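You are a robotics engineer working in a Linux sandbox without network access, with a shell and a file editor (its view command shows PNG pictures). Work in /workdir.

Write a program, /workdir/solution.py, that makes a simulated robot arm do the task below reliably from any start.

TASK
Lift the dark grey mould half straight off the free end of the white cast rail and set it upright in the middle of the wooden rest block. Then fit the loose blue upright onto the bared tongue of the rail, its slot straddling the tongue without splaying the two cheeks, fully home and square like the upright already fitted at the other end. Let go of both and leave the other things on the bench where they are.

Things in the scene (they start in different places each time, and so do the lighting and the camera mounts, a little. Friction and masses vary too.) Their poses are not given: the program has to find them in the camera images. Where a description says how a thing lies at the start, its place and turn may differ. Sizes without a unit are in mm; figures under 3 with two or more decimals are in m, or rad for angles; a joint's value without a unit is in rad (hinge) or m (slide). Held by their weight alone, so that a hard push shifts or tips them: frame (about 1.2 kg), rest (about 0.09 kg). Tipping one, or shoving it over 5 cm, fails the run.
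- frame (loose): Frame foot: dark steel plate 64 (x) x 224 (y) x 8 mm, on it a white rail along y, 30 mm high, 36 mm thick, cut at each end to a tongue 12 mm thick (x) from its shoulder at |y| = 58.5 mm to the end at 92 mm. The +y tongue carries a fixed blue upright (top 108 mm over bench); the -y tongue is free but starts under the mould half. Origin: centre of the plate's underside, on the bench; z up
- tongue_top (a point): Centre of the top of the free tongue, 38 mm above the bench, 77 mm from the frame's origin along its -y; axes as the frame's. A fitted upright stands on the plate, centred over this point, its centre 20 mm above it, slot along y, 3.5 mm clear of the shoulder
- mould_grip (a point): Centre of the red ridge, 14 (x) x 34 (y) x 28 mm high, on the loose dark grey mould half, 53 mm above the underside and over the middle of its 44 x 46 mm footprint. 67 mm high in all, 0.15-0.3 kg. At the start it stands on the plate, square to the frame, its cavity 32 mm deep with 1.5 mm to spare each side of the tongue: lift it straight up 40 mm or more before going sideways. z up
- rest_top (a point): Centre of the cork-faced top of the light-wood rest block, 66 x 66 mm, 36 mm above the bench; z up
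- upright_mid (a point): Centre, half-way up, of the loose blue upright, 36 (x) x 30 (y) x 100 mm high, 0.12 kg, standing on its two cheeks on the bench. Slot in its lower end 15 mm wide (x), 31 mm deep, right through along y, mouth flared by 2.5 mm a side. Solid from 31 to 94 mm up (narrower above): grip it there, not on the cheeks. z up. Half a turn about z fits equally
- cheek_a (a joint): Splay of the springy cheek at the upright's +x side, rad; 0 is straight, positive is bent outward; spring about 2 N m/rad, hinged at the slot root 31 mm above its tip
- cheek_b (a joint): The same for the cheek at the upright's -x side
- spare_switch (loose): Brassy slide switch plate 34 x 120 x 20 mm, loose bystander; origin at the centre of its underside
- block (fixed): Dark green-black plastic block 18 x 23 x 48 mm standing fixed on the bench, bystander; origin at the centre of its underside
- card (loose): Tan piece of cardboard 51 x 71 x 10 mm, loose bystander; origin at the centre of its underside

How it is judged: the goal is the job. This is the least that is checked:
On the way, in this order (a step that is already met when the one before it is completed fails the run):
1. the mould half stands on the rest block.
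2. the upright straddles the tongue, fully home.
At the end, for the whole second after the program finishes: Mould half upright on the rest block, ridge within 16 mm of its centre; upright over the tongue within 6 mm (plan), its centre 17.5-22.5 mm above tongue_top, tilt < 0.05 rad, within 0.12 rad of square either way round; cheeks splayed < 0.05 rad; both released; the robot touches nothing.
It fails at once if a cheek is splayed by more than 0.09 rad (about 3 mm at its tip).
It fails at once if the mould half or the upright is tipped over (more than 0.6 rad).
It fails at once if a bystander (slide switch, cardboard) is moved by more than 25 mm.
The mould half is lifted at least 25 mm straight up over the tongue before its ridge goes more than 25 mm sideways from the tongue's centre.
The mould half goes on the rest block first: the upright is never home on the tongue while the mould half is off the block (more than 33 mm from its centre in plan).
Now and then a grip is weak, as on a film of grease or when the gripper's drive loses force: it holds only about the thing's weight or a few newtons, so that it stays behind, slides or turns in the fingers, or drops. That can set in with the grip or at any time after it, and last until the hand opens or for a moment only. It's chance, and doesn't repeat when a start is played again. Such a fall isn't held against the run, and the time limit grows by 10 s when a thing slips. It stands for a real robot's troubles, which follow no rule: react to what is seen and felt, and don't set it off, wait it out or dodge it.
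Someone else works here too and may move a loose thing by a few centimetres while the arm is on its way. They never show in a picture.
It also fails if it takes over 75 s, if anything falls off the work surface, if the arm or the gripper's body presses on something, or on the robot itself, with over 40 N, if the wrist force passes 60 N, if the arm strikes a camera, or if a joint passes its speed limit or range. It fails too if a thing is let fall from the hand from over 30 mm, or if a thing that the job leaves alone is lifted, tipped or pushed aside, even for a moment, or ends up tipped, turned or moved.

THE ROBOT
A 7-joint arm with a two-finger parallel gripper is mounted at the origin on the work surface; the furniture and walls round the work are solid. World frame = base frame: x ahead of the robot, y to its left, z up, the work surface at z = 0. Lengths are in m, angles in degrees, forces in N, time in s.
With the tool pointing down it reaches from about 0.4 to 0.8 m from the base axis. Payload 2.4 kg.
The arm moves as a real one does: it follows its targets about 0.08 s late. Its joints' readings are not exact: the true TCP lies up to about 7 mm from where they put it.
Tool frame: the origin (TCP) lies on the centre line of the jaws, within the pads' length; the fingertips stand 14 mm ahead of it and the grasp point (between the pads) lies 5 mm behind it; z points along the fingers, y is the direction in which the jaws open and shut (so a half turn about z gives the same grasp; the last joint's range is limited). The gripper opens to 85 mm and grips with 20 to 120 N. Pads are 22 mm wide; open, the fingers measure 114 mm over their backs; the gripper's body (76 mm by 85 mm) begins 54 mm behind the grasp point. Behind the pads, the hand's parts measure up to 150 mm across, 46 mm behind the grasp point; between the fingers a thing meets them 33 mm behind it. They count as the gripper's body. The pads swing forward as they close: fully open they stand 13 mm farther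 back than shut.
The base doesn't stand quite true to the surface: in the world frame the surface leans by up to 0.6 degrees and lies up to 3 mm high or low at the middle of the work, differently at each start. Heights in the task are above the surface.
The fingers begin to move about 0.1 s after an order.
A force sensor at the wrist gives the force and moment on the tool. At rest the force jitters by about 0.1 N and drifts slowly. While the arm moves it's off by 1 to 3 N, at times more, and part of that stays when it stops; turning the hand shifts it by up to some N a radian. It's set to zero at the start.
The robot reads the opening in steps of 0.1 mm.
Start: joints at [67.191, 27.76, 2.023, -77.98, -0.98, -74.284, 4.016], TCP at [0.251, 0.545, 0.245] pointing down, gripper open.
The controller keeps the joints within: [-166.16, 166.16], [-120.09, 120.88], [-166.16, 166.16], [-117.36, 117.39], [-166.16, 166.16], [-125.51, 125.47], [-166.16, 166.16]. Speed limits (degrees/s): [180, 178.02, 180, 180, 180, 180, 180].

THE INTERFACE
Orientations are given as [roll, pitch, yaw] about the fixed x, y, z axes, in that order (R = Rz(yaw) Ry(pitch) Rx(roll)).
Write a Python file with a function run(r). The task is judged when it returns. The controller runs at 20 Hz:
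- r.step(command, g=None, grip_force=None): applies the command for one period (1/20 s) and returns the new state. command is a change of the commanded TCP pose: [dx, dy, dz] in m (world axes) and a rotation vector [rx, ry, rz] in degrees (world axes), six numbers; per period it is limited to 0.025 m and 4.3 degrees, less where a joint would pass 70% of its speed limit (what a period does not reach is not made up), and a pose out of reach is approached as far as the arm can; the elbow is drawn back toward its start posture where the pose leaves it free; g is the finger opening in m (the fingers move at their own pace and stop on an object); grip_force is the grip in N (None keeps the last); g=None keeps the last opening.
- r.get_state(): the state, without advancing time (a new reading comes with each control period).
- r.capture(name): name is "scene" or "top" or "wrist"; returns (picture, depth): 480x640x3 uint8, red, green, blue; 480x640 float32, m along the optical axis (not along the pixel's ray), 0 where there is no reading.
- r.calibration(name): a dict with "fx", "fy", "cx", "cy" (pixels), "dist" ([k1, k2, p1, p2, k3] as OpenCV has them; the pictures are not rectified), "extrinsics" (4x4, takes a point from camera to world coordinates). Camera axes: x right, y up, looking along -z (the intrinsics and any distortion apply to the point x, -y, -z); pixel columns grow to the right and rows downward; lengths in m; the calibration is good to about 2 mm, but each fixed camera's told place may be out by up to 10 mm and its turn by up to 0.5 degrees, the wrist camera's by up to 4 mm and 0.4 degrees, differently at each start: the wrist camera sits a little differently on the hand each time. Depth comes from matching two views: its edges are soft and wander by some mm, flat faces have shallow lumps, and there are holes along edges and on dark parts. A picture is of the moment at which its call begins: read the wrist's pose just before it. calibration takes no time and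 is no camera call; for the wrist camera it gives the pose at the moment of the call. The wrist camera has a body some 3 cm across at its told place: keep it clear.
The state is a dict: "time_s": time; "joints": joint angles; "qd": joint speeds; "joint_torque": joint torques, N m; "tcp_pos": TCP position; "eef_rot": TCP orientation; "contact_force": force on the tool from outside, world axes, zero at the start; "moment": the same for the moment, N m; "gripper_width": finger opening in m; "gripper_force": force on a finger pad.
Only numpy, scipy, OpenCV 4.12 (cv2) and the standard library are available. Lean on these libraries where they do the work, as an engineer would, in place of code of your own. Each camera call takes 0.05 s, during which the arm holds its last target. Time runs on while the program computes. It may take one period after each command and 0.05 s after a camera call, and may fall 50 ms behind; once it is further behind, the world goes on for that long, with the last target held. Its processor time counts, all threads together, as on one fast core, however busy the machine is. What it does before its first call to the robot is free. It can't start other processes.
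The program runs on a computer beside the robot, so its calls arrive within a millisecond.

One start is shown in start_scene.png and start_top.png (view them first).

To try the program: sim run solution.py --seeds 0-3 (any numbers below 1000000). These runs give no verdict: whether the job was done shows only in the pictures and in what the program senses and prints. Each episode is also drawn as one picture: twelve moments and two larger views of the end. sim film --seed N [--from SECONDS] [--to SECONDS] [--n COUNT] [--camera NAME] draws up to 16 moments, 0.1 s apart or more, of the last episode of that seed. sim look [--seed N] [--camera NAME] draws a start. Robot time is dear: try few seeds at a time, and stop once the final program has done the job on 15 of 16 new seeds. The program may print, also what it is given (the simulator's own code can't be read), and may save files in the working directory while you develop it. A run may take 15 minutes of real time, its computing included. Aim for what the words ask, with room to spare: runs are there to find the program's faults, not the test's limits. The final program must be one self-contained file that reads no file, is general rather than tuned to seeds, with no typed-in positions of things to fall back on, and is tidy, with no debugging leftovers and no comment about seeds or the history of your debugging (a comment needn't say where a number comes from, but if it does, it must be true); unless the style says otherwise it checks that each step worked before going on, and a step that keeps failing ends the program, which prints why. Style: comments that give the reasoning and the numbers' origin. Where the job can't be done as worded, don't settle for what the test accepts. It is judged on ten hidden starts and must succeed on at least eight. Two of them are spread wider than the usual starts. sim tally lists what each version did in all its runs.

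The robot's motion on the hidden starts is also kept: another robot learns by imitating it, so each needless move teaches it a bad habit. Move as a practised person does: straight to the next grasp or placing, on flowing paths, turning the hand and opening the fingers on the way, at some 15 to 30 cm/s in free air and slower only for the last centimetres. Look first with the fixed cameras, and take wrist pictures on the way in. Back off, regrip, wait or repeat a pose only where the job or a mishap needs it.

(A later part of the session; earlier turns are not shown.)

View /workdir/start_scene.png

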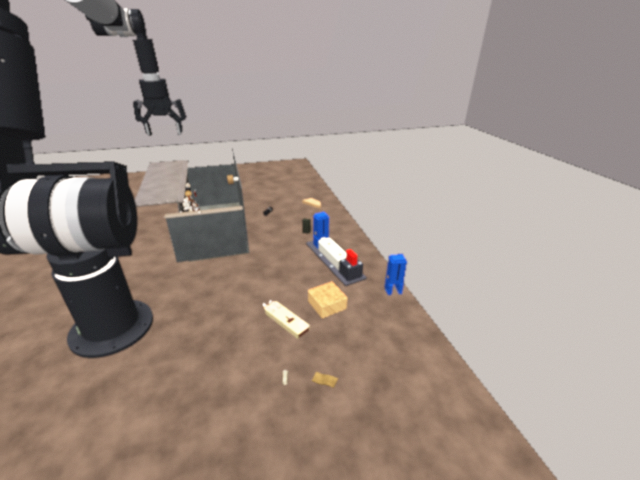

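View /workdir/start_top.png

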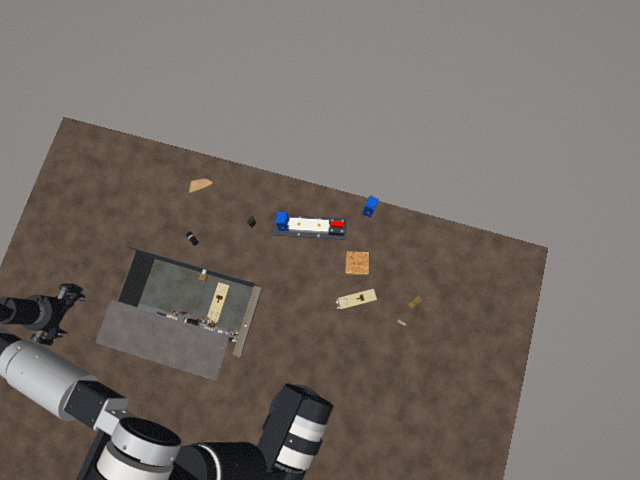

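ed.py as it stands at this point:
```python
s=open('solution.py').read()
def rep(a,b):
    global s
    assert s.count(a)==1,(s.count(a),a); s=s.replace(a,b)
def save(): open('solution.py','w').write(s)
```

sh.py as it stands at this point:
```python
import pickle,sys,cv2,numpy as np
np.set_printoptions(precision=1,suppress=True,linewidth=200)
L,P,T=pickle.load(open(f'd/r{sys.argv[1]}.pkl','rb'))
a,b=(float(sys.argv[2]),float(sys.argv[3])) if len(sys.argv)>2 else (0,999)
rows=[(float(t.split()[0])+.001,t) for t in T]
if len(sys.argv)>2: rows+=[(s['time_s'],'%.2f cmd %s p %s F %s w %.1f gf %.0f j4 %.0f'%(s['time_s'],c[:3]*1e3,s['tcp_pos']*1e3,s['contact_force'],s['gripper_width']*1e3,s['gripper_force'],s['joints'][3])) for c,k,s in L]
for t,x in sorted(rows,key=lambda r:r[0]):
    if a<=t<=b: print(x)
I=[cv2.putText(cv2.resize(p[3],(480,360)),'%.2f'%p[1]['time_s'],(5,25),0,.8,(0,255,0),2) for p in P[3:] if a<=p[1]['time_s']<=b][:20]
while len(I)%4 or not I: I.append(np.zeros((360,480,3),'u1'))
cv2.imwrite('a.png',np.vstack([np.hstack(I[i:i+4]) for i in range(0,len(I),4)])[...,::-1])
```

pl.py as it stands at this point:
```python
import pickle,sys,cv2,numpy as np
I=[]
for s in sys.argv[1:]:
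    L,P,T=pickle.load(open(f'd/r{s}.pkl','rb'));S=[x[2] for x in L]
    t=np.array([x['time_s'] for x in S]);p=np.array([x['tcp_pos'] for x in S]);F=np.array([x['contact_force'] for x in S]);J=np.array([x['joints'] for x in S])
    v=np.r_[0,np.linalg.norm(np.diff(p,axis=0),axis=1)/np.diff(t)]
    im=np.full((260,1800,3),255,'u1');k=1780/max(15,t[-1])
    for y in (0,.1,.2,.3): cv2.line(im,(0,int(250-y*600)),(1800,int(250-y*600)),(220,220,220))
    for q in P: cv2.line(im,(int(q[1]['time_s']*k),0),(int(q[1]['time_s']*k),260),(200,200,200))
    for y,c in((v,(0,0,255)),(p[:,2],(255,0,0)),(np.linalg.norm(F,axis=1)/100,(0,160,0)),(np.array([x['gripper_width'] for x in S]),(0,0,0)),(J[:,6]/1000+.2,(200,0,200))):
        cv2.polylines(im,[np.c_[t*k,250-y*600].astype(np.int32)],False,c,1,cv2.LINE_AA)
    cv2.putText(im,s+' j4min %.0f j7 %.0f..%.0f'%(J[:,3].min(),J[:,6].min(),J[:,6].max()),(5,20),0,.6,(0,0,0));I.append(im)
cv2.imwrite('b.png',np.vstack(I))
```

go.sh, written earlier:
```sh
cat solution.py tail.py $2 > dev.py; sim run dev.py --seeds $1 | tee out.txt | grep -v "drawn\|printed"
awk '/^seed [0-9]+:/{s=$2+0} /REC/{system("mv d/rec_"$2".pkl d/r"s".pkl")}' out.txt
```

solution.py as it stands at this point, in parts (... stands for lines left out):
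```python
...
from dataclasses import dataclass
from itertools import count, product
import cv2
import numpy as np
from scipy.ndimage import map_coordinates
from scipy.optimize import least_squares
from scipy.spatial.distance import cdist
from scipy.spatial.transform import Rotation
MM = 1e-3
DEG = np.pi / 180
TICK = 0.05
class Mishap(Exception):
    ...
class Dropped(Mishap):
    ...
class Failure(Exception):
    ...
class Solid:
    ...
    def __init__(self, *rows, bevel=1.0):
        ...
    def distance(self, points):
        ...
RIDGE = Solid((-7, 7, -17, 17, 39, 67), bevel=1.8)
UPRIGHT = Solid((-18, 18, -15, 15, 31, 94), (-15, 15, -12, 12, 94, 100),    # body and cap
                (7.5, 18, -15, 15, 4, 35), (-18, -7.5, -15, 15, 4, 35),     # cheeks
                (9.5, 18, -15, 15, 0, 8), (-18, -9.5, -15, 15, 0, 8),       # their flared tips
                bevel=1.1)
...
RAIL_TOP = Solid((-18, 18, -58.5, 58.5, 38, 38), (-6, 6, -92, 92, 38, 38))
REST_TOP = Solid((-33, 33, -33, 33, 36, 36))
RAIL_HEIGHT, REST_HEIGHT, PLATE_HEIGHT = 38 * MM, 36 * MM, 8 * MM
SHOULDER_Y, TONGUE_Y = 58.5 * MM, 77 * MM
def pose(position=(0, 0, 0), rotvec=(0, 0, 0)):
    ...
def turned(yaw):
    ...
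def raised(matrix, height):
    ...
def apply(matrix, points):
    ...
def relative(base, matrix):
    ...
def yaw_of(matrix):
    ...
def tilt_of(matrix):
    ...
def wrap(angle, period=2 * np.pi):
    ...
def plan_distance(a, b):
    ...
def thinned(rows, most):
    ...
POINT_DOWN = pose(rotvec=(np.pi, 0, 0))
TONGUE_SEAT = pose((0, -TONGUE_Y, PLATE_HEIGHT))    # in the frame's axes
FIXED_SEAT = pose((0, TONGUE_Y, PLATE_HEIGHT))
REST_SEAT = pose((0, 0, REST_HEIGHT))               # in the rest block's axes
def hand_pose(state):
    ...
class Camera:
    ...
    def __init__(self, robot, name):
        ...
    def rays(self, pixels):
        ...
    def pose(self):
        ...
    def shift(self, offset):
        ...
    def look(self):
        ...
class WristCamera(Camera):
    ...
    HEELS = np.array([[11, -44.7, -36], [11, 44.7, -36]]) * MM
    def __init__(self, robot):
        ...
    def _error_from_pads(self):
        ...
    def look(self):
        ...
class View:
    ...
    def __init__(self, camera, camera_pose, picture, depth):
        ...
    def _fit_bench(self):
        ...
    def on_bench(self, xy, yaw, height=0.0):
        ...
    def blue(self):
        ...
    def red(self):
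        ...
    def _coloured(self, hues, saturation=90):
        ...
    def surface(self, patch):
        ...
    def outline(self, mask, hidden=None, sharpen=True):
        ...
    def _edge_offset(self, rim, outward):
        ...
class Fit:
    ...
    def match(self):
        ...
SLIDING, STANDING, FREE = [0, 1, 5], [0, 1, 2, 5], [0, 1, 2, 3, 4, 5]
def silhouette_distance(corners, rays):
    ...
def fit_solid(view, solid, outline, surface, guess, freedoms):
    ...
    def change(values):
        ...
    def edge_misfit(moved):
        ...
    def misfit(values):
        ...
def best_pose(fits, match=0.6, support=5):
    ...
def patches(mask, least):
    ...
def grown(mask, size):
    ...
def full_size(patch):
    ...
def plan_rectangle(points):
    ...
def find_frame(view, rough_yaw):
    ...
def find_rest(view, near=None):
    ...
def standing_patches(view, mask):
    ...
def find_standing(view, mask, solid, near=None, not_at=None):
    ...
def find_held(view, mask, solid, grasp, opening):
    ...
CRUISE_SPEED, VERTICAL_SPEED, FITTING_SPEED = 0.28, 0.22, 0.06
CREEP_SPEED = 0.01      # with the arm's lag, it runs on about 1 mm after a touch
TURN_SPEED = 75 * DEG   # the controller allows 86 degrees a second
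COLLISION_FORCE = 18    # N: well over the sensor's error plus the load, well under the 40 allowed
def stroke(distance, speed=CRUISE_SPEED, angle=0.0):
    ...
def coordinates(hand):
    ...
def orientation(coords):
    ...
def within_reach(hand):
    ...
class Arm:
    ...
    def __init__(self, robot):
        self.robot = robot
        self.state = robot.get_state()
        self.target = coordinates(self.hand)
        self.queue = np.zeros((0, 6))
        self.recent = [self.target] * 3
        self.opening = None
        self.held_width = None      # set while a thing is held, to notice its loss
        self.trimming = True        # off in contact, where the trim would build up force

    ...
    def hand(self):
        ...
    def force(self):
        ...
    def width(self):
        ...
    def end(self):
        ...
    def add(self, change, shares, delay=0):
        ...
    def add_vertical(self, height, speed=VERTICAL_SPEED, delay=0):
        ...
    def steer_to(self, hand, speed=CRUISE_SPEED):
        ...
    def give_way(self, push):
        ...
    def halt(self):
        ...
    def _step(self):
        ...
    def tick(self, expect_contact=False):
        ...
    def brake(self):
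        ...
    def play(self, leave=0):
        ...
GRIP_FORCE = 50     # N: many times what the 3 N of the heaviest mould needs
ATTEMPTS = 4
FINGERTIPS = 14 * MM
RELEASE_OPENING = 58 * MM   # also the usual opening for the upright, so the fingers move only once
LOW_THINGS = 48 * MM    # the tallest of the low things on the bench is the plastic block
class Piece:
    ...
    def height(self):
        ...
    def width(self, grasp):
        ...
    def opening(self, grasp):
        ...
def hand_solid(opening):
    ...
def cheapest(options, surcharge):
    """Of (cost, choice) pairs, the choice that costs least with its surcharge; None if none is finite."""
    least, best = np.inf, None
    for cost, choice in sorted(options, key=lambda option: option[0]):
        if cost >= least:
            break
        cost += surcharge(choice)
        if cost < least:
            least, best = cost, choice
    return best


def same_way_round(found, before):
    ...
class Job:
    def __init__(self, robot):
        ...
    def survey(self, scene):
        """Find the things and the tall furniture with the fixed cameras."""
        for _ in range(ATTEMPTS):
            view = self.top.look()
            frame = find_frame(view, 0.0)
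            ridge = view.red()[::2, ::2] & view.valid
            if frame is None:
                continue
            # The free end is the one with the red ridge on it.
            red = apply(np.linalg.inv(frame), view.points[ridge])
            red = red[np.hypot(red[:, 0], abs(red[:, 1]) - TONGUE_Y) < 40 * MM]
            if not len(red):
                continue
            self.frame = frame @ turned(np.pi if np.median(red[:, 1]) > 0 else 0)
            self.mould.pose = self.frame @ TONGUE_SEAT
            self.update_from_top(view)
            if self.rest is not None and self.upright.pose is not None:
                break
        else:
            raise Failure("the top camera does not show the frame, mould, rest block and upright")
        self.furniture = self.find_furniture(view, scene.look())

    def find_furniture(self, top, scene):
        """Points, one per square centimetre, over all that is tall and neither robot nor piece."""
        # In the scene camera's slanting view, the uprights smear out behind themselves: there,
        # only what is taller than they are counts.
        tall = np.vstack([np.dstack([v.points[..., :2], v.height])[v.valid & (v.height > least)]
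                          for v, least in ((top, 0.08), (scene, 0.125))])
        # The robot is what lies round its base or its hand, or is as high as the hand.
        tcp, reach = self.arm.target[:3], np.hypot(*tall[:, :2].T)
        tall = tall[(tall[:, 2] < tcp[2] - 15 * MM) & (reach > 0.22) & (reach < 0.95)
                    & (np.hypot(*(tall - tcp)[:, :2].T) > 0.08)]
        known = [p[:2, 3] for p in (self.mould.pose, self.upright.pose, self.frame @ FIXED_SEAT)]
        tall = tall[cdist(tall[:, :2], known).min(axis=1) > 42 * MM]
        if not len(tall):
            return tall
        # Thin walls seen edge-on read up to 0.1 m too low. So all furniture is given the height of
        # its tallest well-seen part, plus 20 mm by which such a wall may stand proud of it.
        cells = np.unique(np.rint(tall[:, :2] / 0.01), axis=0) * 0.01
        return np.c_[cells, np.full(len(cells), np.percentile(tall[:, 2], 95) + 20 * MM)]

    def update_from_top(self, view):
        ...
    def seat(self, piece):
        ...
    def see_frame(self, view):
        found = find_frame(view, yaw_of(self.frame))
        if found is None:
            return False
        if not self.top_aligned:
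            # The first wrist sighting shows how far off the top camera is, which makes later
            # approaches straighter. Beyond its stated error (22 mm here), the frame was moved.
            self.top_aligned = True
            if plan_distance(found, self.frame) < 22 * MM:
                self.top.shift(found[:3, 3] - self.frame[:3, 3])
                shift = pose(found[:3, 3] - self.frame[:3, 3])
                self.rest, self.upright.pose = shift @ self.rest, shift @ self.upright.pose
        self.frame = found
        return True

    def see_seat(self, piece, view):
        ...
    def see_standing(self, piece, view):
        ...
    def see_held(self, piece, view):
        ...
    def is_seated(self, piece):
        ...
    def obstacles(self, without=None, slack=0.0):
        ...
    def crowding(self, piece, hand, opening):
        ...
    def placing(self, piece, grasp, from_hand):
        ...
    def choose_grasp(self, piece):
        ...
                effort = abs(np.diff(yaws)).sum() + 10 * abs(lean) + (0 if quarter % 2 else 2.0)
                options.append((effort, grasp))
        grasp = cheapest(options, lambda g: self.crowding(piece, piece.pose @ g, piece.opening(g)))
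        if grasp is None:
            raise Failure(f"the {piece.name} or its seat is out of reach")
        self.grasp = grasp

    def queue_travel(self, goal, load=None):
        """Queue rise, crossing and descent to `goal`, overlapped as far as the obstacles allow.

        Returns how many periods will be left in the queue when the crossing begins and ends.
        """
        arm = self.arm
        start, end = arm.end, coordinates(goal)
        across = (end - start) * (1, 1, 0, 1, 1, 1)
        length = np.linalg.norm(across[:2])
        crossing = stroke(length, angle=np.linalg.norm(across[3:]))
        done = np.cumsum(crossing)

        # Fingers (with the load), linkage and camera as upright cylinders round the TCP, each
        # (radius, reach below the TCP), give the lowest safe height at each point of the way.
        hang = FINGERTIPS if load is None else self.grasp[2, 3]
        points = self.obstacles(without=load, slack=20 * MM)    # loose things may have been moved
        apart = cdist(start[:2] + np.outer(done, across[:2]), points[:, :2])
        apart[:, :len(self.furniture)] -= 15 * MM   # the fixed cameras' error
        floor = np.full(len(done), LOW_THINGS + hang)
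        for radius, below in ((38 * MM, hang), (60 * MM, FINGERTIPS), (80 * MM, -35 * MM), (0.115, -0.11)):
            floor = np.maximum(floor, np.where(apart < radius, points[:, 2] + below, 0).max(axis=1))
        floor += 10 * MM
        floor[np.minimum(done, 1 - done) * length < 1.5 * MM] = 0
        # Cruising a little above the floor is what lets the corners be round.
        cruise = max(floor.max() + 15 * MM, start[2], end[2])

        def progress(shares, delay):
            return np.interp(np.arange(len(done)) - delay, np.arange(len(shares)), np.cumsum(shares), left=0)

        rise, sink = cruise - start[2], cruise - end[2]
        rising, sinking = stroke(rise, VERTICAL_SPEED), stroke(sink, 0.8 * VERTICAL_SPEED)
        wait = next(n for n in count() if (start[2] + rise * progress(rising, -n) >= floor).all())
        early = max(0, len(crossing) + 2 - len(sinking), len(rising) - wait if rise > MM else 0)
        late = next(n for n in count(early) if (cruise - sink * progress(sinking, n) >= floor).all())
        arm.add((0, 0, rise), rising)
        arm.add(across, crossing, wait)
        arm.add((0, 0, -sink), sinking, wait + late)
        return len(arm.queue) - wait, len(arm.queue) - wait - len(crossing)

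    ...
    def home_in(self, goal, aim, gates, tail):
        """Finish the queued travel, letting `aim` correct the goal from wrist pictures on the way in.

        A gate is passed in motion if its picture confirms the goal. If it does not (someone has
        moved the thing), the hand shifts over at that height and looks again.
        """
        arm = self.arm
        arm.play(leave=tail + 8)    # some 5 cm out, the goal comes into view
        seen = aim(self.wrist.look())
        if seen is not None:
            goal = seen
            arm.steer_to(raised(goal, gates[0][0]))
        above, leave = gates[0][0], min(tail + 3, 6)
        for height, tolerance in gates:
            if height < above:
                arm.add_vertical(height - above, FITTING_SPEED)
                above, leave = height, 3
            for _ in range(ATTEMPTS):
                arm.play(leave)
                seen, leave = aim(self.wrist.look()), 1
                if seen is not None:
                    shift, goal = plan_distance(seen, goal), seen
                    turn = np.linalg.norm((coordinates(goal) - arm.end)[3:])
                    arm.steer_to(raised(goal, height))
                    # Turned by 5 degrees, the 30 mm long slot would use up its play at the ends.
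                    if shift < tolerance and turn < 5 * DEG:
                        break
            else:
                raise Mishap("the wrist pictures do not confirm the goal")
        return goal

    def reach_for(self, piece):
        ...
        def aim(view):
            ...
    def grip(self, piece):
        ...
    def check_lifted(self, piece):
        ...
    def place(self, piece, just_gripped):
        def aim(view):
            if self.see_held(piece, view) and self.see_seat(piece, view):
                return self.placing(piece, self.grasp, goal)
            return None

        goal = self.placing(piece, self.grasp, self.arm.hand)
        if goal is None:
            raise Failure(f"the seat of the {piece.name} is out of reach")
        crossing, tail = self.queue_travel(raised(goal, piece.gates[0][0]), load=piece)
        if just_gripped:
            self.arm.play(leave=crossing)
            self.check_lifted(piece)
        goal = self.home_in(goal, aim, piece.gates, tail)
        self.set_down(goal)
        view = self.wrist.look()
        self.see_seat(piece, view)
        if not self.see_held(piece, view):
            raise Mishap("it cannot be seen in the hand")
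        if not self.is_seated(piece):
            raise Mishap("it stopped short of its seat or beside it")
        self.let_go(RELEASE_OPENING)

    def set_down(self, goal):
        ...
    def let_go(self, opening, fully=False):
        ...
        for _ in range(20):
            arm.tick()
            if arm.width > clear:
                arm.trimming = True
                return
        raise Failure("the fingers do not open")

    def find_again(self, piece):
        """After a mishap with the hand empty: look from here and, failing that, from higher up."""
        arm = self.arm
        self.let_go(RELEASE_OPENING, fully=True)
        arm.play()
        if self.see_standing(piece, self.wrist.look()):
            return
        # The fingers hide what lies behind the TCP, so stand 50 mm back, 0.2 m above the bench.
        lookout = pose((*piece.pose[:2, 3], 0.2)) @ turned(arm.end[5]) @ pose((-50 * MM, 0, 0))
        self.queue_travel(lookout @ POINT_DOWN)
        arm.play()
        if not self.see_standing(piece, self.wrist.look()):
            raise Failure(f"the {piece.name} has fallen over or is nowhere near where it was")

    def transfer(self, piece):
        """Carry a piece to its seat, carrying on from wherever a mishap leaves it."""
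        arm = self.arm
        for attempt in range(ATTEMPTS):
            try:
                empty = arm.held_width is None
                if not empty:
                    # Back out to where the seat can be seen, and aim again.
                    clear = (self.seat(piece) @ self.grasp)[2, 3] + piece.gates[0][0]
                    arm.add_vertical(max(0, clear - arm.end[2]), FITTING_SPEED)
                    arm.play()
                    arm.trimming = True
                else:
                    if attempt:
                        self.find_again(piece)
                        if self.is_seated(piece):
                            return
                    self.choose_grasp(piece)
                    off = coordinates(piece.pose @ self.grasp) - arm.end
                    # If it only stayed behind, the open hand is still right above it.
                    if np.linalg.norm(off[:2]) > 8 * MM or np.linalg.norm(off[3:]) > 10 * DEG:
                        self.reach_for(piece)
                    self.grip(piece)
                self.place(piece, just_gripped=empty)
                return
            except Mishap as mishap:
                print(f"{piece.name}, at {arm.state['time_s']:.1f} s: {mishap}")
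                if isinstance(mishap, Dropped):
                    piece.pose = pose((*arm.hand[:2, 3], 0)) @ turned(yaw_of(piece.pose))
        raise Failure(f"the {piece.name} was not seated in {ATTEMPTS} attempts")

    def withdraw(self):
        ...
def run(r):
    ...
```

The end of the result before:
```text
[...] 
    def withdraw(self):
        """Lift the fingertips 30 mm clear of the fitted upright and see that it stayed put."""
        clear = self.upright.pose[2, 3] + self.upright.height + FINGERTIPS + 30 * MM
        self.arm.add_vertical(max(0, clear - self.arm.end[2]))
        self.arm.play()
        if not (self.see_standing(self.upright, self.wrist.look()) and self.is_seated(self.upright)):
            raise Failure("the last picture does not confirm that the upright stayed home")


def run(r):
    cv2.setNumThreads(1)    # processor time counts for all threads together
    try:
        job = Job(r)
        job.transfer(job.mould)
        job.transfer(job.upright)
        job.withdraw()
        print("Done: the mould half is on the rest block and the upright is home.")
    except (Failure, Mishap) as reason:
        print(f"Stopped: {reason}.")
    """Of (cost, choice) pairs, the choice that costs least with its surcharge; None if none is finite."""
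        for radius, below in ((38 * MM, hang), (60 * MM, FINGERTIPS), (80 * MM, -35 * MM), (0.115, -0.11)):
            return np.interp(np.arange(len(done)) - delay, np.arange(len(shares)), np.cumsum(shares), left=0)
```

```bash
cd /workdir; python3 - <<'E'
from ed import *
import ed
def between(a,b,new):
    i=ed.s.index(a);j=ed.s.index(b,i);ed.s=ed.s[:i]+new+ed.s[j:]
between("    def queue_travel(","        rise, sink = ",'''    def lowest_safe(self, path, load):
        """The lowest safe height of the TCP at each plan point of a path, whatever the hand's yaw."""
        points = self.obstacles(without=load, slack=20 * MM)    # loose things may have been moved
        apart = cdist(path, points[:, :2])
        apart[:, :len(self.furniture)] -= 15 * MM               # the fixed cameras' error
        hang = FINGERTIPS if load is None else self.grasp[2, 3]
        fingers = max(self.arm.width, self.arm.opening) / 2 + 18 * MM
        # Load, fingers, linkage and camera as cylinders round the TCP: (radius, reach below it).
        cylinders = ((38 * MM, hang), (fingers, FINGERTIPS), (80 * MM, -35 * MM), (0.115, -0.11))
        floor = np.full(len(path), LOW_THINGS + hang)
        for radius, below in cylinders:
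            floor = np.maximum(floor, np.where(apart < radius, points[:, 2] + below, 0).max(axis=1))
        return floor + 10 * MM      # the arm's error (7 mm) and the bench's (3 mm)

    def queue_travel(self, goal, load=None):
        """Queue rise, crossing and descent to `goal`, overlapped as far as the obstacles allow.

        Returns how many periods will be left in the queue when the crossing begins and ends.
        """
        arm = self.arm
        start, end = arm.end, coordinates(goal)
        across = (end - start) * (1, 1, 0, 1, 1, 1)
        length = np.linalg.norm(across[:2])
        crossing = stroke(length, angle=np.linalg.norm(across[3:]))
        done = np.cumsum(crossing)
        floor = self.lowest_safe(start[:2] + np.outer(done, across[:2]), load)
        floor[np.minimum(done, 1 - done) * length < 1.5 * MM] = 0   # still over the start or end
        # Cruising a little above the floor is what lets the corners be round.
        cruise = max(floor.max() + 15 * MM, start[2], end[2])

        def progress(shares, delay):
            """How much of a stroke, begun `delay` periods into the crossing, is done by when."""
            periods = np.arange(len(done)) - delay
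            return np.interp(periods, np.arange(len(shares)), np.cumsum(shares), left=0)

        # Start the crossing, and then the descent, as early as keeps the hand above the floor.
        # The descent ends last, so that the hand arrives from above.
''')
rep("        self.opening = None\n","        self.opening = min(self.width, 85 * MM)\n")
rep('"""Of (cost, choice) pairs, the choice that costs least with its surcharge; None if none is finite."""','"""Of (cost, choice) pairs, the choice with the least finite cost plus surcharge, or None."""')
between("    def find_again","    def transfer",'''    def look_from_above(self, spot, load=None):
        """A wide view of a spot. The fingers hide what is behind the TCP, so it stands 50 mm back."""
        lookout = pose((*spot[:2, 3], 0.2)) @ turned(self.arm.end[5]) @ pose((-50 * MM, 0, 0))
        self.queue_travel(lookout @ POINT_DOWN, load)
        self.arm.play()
        return self.wrist.look()

    def find_again(self, piece):
        """After a mishap with the hand empty: look from here and, failing that, from higher up."""
        self.let_go(RELEASE_OPENING, fully=True)
        self.arm.play()
        if not (self.see_standing(piece, self.wrist.look())
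                or self.see_standing(piece, self.look_from_above(piece.pose))):
            raise Failure(f"the {piece.name} has fallen over or is nowhere near where it was")

    def back_out(self, piece):
        """After a mishap with the piece in hand: lift it off the seat and find the seat again."""
        arm = self.arm
        clear = (self.seat(piece) @ self.grasp)[2, 3] + piece.gates[0][0]
        arm.add_vertical(max(0, clear - arm.end[2]), FITTING_SPEED)
        arm.play()
        arm.trimming = True
        if not (self.see_seat(piece, self.wrist.look())
                or self.see_seat(piece, self.look_from_above(self.seat(piece), piece))):
            raise Failure(f"the seat of the {piece.name} is nowhere near where it was")

''')
between("                    # Back out to where","                else:\n                    if attempt","                    self.back_out(piece)\n")
rep('''            for _ in range(ATTEMPTS):
                arm.play(leave)''','''            for _ in range(3):
                arm.play(leave)''')
rep('''Beyond its stated error (22 mm here), the frame was moved.''','''More than its stated error (10 mm, and 0.5 degrees from
            # 1.4 m) means instead that the frame was moved.''')
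rep('''                self.top.shift(found[:3, 3] - self.frame[:3, 3])
                shift = pose(found[:3, 3] - self.frame[:3, 3])
''','''                shift = pose(found[:3, 3] - self.frame[:3, 3])
                self.top.shift(shift[:3, 3])
''')
rep("Thin walls seen edge-on read up to 0.1 m too low.","Thin walls seen edge-on read far too low.")
save()
E
cat >> t6.py <<'E'
j=Job(F(Os['d/r4.pkl']));j.choose_grasp(j.mould);j.queue_travel(raised(j.mould.pose@j.grasp,.044))
for c in (j.arm.target+np.cumsum(j.arm.queue,0))[18::3]:
    d=hand_solid(.085).distance(apply(np.linalg.inv(pose(c[:3])@turned(c[5])@POINT_DOWN),wall));print(c[:3],d.min().round(3),wall[d.argmin()])
E
python3 t6.py | tail -12
cat > inj3.py <<'E'
# faults: stale estimates (as if things were moved late), and one brief loosening in each first lift
_pl=Job.place; _rf=Job.reach_for; _done=set()
def _place(s,p,just_gripped):
    if _n[0]==2 and 1 not in _done: _done.add(1); s.rest=pose((.012,.033,0))@s.rest
    if _n[0]==4 and 2 not in _done: _done.add(2); s.frame=pose((.015,.025,0))@s.frame
    return _pl(s,p,just_gripped)
def _reach(s,p):
    if p.name not in _done: _done.add(p.name); p.pose=pose((.02,.022,0))@p.pose
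    return _rf(s,p)
Job.place=_place; Job.reach_for=_reach
_n=[0,None,1.0,0]
def _st(s,c,**k):
    st=s.r.get_state(); g=k['g']; k2=dict(k)
    if g==0 and _n[2]!=0: _n[0]+=1; _n[1]=st['tcp_pos'][2]
    _n[2]=g
    if g==0 and _n[0] in(1,3) and st['tcp_pos'][2]-_n[1]<.002: k2['g']=.0146 if _n[0]==1 else .0368
    st=s.r.step(c,**k2); _L.append((c,k,st)); return st
_R.step=_st
E
bash go.sh 5 inj3.py; python3 sh.py 5 | grep -v "fit\|see_frame\|see_held" | cut -c1-100; python3 pl.py 5
```

```text
d/r7.pkl 0.204 room 26 zmax 0.244 upright lean 0 room 255
[0.4 0.4 0.2] 0.08 [0.4 0.3 0.2]
[0.4 0.3 0.2] 0.055 [0.4 0.3 0.2]
[0.4 0.3 0.2] 0.035 [0.4 0.3 0.2]
[0.4 0.3 0.2] 0.026 [0.4 0.3 0.2]
[0.4 0.2 0.2] 0.017 [0.4 0.2 0.2]
[0.5 0.2 0.2] 0.02 [0.4 0.2 0.2]
[0.5 0.1 0.2] 0.032 [0.4 0.2 0.2]
[0.5 0.1 0.2] 0.058 [0.4 0.1 0.2]
[0.5 0.1 0.1] 0.081 [0.4 0.1 0.2]
[0.5 0.1 0.1] 0.089 [0.4 0.1 0.2]
[0.5 0.1 0.1] 0.089 [0.4 0.1 0.2]
seed 5: ran (27.13 s, 0.08 s of it while the program computed)
  peaks (forces smoothed over 0.04 s; joint_speed as a share of its limit): {'wrist_N': 11.72, 'joint_speed': 0.42}
    mould half, at 6.2 s: it slid in the fingers as it was lifted
    mould half (8.4 -268.6 -28.4) yaw 169.6 tilt 0.4 | grasp (0.0 0.2 67.9) yaw 90.0 tilt 0.3
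    mould half (-0.3 -0.7 0.5) yaw -95.0 tilt 0.0 | grasp (0.1 -0.2 56.4) yaw 90.0 tilt 0.1
    upright, at 19.6 s: it slid in the fingers as it was lifted
    upright (-131.8 132.1 -7.8) yaw 132.0 tilt 0.0 | grasp (1.0 1.3 100.8) yaw -90.0 tilt 10.3
    upright (-0.3 -0.5 0.3) yaw -180.0 tilt 0.5 | grasp (-0.6 -0.0 76.5) yaw -90.0 tilt 19.6
    upright (-0.2 -0.5 0.3) yaw -179.7 tilt 0.0 | grasp (-0.6 -0.0 76.5) yaw -90.0 tilt 19.6
    Done: the mould half is on the rest block and the upright is home.
    REC 92151695 t=25.75
1 run
0.15 survey  (-1.5 3.5 -0.9) yaw -0.2 tilt 0.0
0.15 choose_grasp  grasp (0.0 0.0 57.0) yaw 90.0 tilt 0.0
2.55 see_standing True 
2.55 choose_grasp  grasp (0.0 0.0 57.0) yaw 90.0 tilt 0.0
2.85 see_standing True 
2.85 home_in  
4.25 grip  
5.95 set_down  gap 0.4
6.15 let_go  
6.15 check_lifted EXC 
6.45 let_go  
6.50 see_standing True 
6.50 find_again  
6.50 is_seated False (8.4 -268.6 -28.4) yaw 169.6 tilt 0.4 | grasp (0.0 0.2 67.9) yaw 90.0 tilt 0.3
6.50 choose_grasp  grasp (0.0 0.0 57.0) yaw 90.0 tilt 0.0
7.65 grip  
7.90 check_lifted  
8.80 see_seat False 
9.10 see_seat False 
9.35 see_seat True 
9.80 see_seat True 
9.80 home_in  
10.70 set_down  gap 0.4
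10.75 see_seat True 
10.75 is_seated True (-0.3 -0.7 0.5) yaw -95.0 tilt 0.0 | grasp (0.1 -0.2 56.4) yaw 90.0 tilt 0.1
10.95 let_go  
10.95 choose_grasp  grasp (0.0 0.0 76.0) yaw -90.0 tilt 10.0
12.90 see_standing True 
12.90 choose_grasp  grasp (0.0 0.0 76.0) yaw -90.0 tilt 10.0
13.35 see_standing True 
13.35 home_in  
14.40 grip  
19.40 set_down  gap -0.3
19.60 let_go  
19.60 check_lifted EXC 
19.70 let_go  
19.75 see_standing True 
19.75 find_again  
19.75 is_seated False (-131.8 132.1 -7.8) yaw 132.0 tilt 0.0 | grasp (1.0 1.3 100.8) yaw -90.0 tilt 
19.75 choose_grasp  grasp (0.0 0.0 76.0) yaw -90.0 tilt 20.0
20.60 grip  
21.70 check_lifted  
22.45 see_seat True 
23.15 see_seat True 
23.55 see_seat True 
23.55 home_in  
24.70 set_down  gap -0.2
24.75 see_seat True 
24.75 is_seated True (-0.3 -0.5 0.3) yaw -180.0 tilt 0.5 | grasp (-0.6 -0.0 76.5) yaw -90.0 tilt 19.
24.95 let_go  
25.75 see_standing True 
25.75 is_seated True (-0.2 -0.5 0.3) yaw -179.7 tilt 0.0 | grasp (-0.6 -0.0 76.5) yaw -90.0 tilt 19.
```

```bash
cd /workdir; python3 - <<'E'
from ed import *
rep("            self.arm.play(leave=crossing)\n","            self.arm.play(leave=max(crossing, len(self.arm.queue) - 8))     # some 30 mm up\n")
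save()
E
bash go.sh 0 inj2.py; sim run solution.py --seeds 200-207 | grep -v "drawn\|printed"
```

```text
seed 0: ran (8.66 s, 0.06 s of it while the program computed)
  peaks (forces smoothed over 0.04 s; joint_speed as a share of its limit): {'wrist_N': 4.03, 'joint_speed': 0.2}
    mould half, at 5.8 s: it slipped out of the fingers
    Stopped: the mould half has fallen over or is nowhere near where it was.
    REC 78516216 t=7.30
1 run
seed 200: ran (15.1 s)
  peaks (forces smoothed over 0.04 s; joint_speed as a share of its limit): {'wrist_N': 10.74, 'joint_speed': 0.34}
    Done: the mould half is on the rest block and the upright is home.
seed 201: ran (16.55 s)
  peaks (forces smoothed over 0.04 s; joint_speed as a share of its limit): {'wrist_N': 12.72, 'joint_speed': 0.23}
    Done: the mould half is on the rest block and the upright is home.
seed 202: ran (16.4 s)
  peaks (forces smoothed over 0.04 s; joint_speed as a share of its limit): {'wrist_N': 11.27, 'joint_speed': 0.52}
    Done: the mould half is on the rest block and the upright is home.
seed 203: ran (14.9 s)
  peaks (forces smoothed over 0.04 s; joint_speed as a share of its limit): {'wrist_N': 14.15, 'joint_speed': 0.34}; upsets: ['rest was moved 23 mm at 5.2 s']
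    Done: the mould half is on the rest block and the upright is home.
seed 204: ran (16.6 s)
  peaks (forces smoothed over 0.04 s; joint_speed as a share of its limit): {'wrist_N': 14.83, 'joint_speed': 0.23}
    Done: the mould half is on the rest block and the upright is home.
seed 205: ran (16.5 s)
  peaks (forces smoothed over 0.04 s; joint_speed as a share of its limit): {'wrist_N': 12.66, 'joint_speed': 0.27}; upsets: ['rest was moved 21 mm at 5.0 s']
    Done: the mould half is on the rest block and the upright is home.
seed 206: ran (16.3 s)
  peaks (forces smoothed over 0.04 s; joint_speed as a share of its limit): {'wrist_N': 12.14, 'joint_speed': 0.33}; upsets: ['rest was moved 22 mm at 5.7 s']
    Done: the mould half is on the rest block and the upright is home.
seed 207: ran (14.35 s)
  peaks (forces smoothed over 0.04 s; joint_speed as a share of its limit): {'wrist_N': 12.84, 'joint_speed': 0.27}; upsets: ['rest was moved 16 mm at 2.3 s']
    Done: the mould half is on the rest block and the upright is home.
8 run
```

```bash
cd /workdir; sim run solution.py --seeds 208-215 | grep -v "drawn\|printed"; python3 - <<'E'
import cv2,glob,numpy as np
I=[]
for s in range(200,216):
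    im=cv2.imread(sorted(glob.glob(f'pics/film_*_{s}.png'))[-1]);a=im[675:1035,230:450];b=cv2.resize(im[815:995,760:1060],(600,360),interpolation=cv2.INTER_CUBIC)
    I.append(cv2.putText(cv2.resize(np.hstack([a,b]),(615,270),interpolation=cv2.INTER_AREA),str(s),(3,20),0,.6,(0,255,0),2))
I+=[I[0]*0]*2
cv2.imwrite('a.png',np.vstack([np.hstack(I[i:i+3]) for i in range(0,18,3)]))
E
sim tally
```

View /workdir/a.png

```text
seed 208: ran (16.05 s)
  peaks (forces smoothed over 0.04 s; joint_speed as a share of its limit): {'wrist_N': 10.63, 'joint_speed': 0.44}
    Done: the mould half is on the rest block and the upright is home.
seed 209: ran (16.25 s)
  peaks (forces smoothed over 0.04 s; joint_speed as a share of its limit): {'wrist_N': 11.16, 'joint_speed': 0.47}
    Done: the mould half is on the rest block and the upright is home.
seed 210: ran (14.95 s)
  peaks (forces smoothed over 0.04 s; joint_speed as a share of its limit): {'wrist_N': 14.92, 'joint_speed': 0.34}; upsets: ['rest was moved 23 mm at 5.2 s']
    Done: the mould half is on the rest block and the upright is home.
seed 211: ran (20.4 s)
  peaks (forces smoothed over 0.04 s; joint_speed as a share of its limit): {'wrist_N': 12.86, 'joint_speed': 0.37}; upsets: ['rest was moved 22 mm at 2.4 s']
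    upright, at 11.6 s: it slid in the fingers as it was lifted
    Done: the mould half is on the rest block and the upright is home.
seed 212: ran (16.3 s)
  peaks (forces smoothed over 0.04 s; joint_speed as a share of its limit): {'wrist_N': 10.18, 'joint_speed': 0.47}
    Done: the mould half is on the rest block and the upright is home.
seed 213: ran (14.9 s)
  peaks (forces smoothed over 0.04 s; joint_speed as a share of its limit): {'wrist_N': 13.15, 'joint_speed': 0.23}
    Done: the mould half is on the rest block and the upright is home.
seed 214: ran (14.5 s)
  peaks (forces smoothed over 0.04 s; joint_speed as a share of its limit): {'wrist_N': 10.91, 'joint_speed': 0.3}; upsets: ['rest was moved 24 mm at 2.5 s']
    Done: the mould half is on the rest block and the upright is home.
seed 215: ran (15.55 s)
  peaks (forces smoothed over 0.04 s; joint_speed as a share of its limit): {'wrist_N': 11.94, 'joint_speed': 0.45}; upsets: ['rest was moved 25 mm at 2.9 s']
    Done: the mould half is on the rest block and the upright is home.
8 run
version 1, probe.py: 7 runs, on seeds 0-5,100; peak wrist force 0 N, highest fall 0 mm, largest shift of a thing to be left alone 0 mm
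version 2, probe2.py: 1 runs, on seeds 5; peak wrist force 1 N, highest fall 0 mm, largest shift of a thing to be left alone 0 mm
version 3, dev.py: 1 runs, on seeds 0; peak wrist force 5 N, highest fall 0 mm, largest shift of a thing to be left alone 0 mm
version 4, dev.py: 5 runs, on seeds 1-5; peak wrist force 17 N, highest fall 0 mm, largest shift of a thing to be left alone 0 mm
version 5, dev.py: 6 runs, on seeds 1-2,5-8; peak wrist force 12 N, highest fall 0 mm, largest shift of a thing to be left alone 0 mm
version 6, dev.py: 1 runs, on seeds 3; peak wrist force 9 N, highest fall 0 mm, largest shift of a thing to be left alone 0 mm
version 7, dev.py: 1 runs, on seeds 0; peak wrist force 56 N, highest fall 48 mm, largest shift of a thing to be left alone 0 mm
version 8, dev.py: 6 runs, on seeds 100-105; peak wrist force 69 N, highest fall 0 mm, largest shift of a thing to be left alone 0 mm
version 9, dev.py: 1 runs, on seeds 100; peak wrist force 10 N, highest fall 0 mm, largest shift of a thing to be left alone 0 mm
version 10, dev.py: 1 runs, on seeds 5; peak wrist force 12 N, highest fall 0 mm, largest shift of a thing to be left alone 0 mm
version 11, dev.py: 1 runs, on seeds 0; peak wrist force 4 N, highest fall 48 mm, largest shift of a thing to be left alone 0 mm
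version 12, solution.py as it stands: 16 runs, on seeds 200-215; peak wrist force 15 N, highest fall 0 mm, largest shift of a thing to be left alone 0 mm
```

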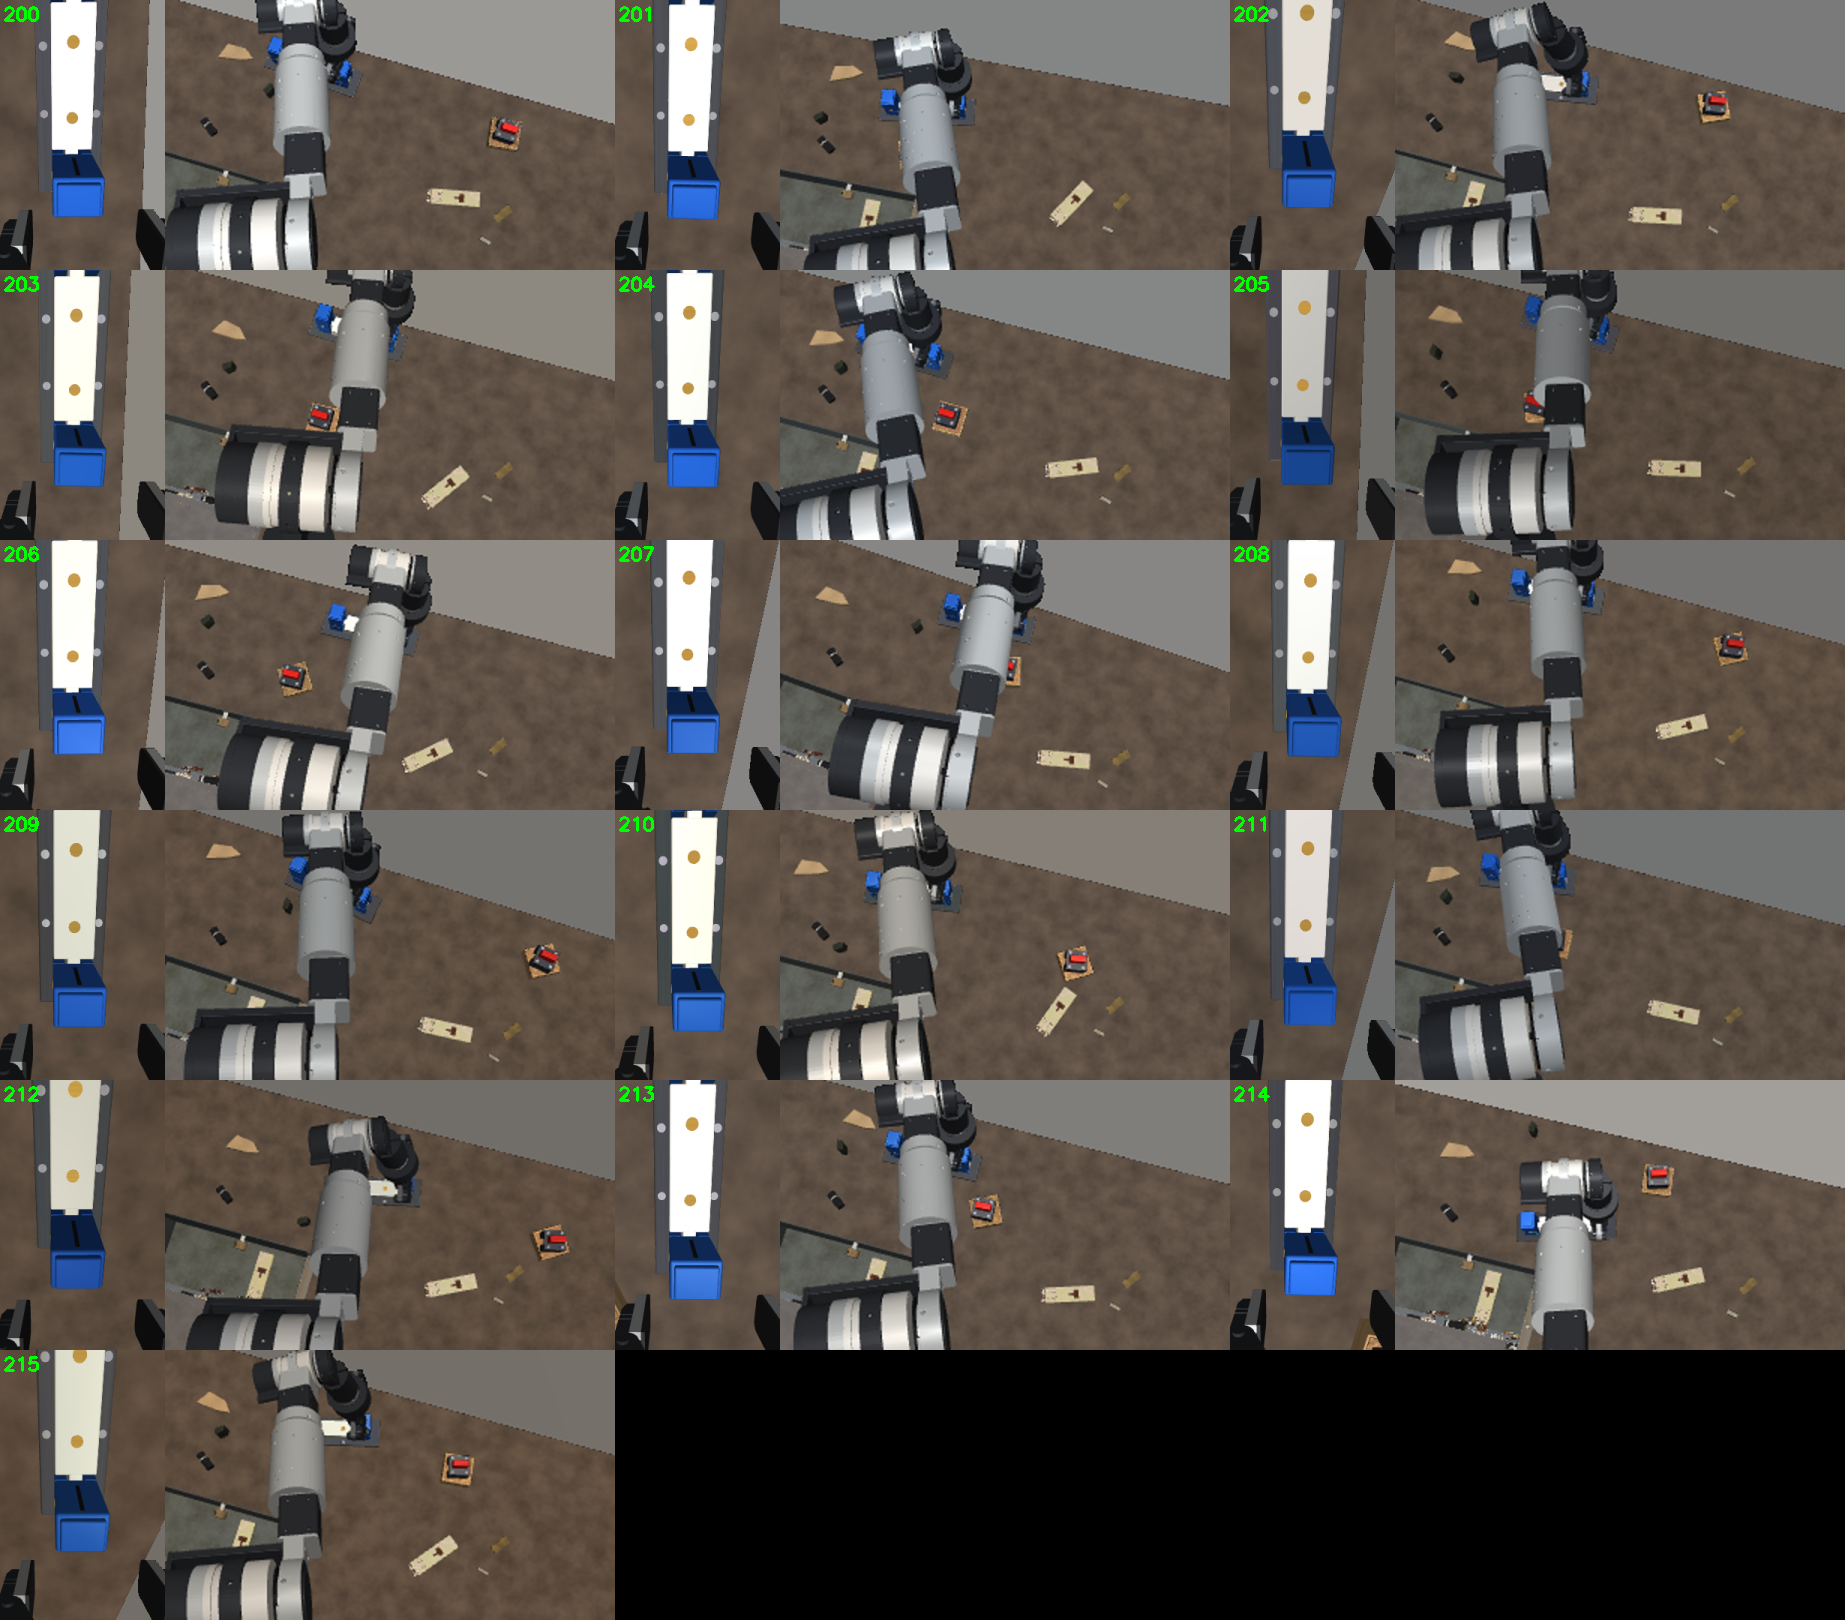

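```bash
cd /workdir; grep -nE "seed|pickle|open\(|print\(|TODO" solution.py; python3 - <<'E'
import ast,re
s=open('solution.py').read();t=ast.parse(s)
names=[n.name for n in ast.walk(t) if isinstance(n,(ast.FunctionDef,ast.ClassDef))]+re.findall(r'\b[A-Z_]{4,}\b',s)
print('unused:',{n for n in names if len(re.findall(r'\b'+n+r'\b',s))<2},len(s.splitlines()),'lines')
E
mkdir -p dev && mv probe*.py v*.py t?.py tail.py inj?.py ed.py sh.py pl.py dev.py go.sh out.txt [abc].png d dev/; ls; sim tally | tail -1
```

```text
1143:                print(f"{piece.name}, at {arm.state['time_s']:.1f} s: {mishap}")
1164:        print("Done: the mould half is on the rest block and the upright is home.")
1166:        print(f"Stopped: {reason}.")
unused: {'MORPH_OPEN', 'CHAIN_APPROX_NONE', 'CC_STAT_AREA', 'INTER_NEAREST', 'RETR_EXTERNAL'} 1166 lines
dev
pics
solution.py
start_scene.png
start_top.png
version 12, solution.py as it stands: 16 runs, on seeds 200-215; peak wrist force 15 N, highest fall 0 mm, largest shift of a thing to be left alone 0 mm
```

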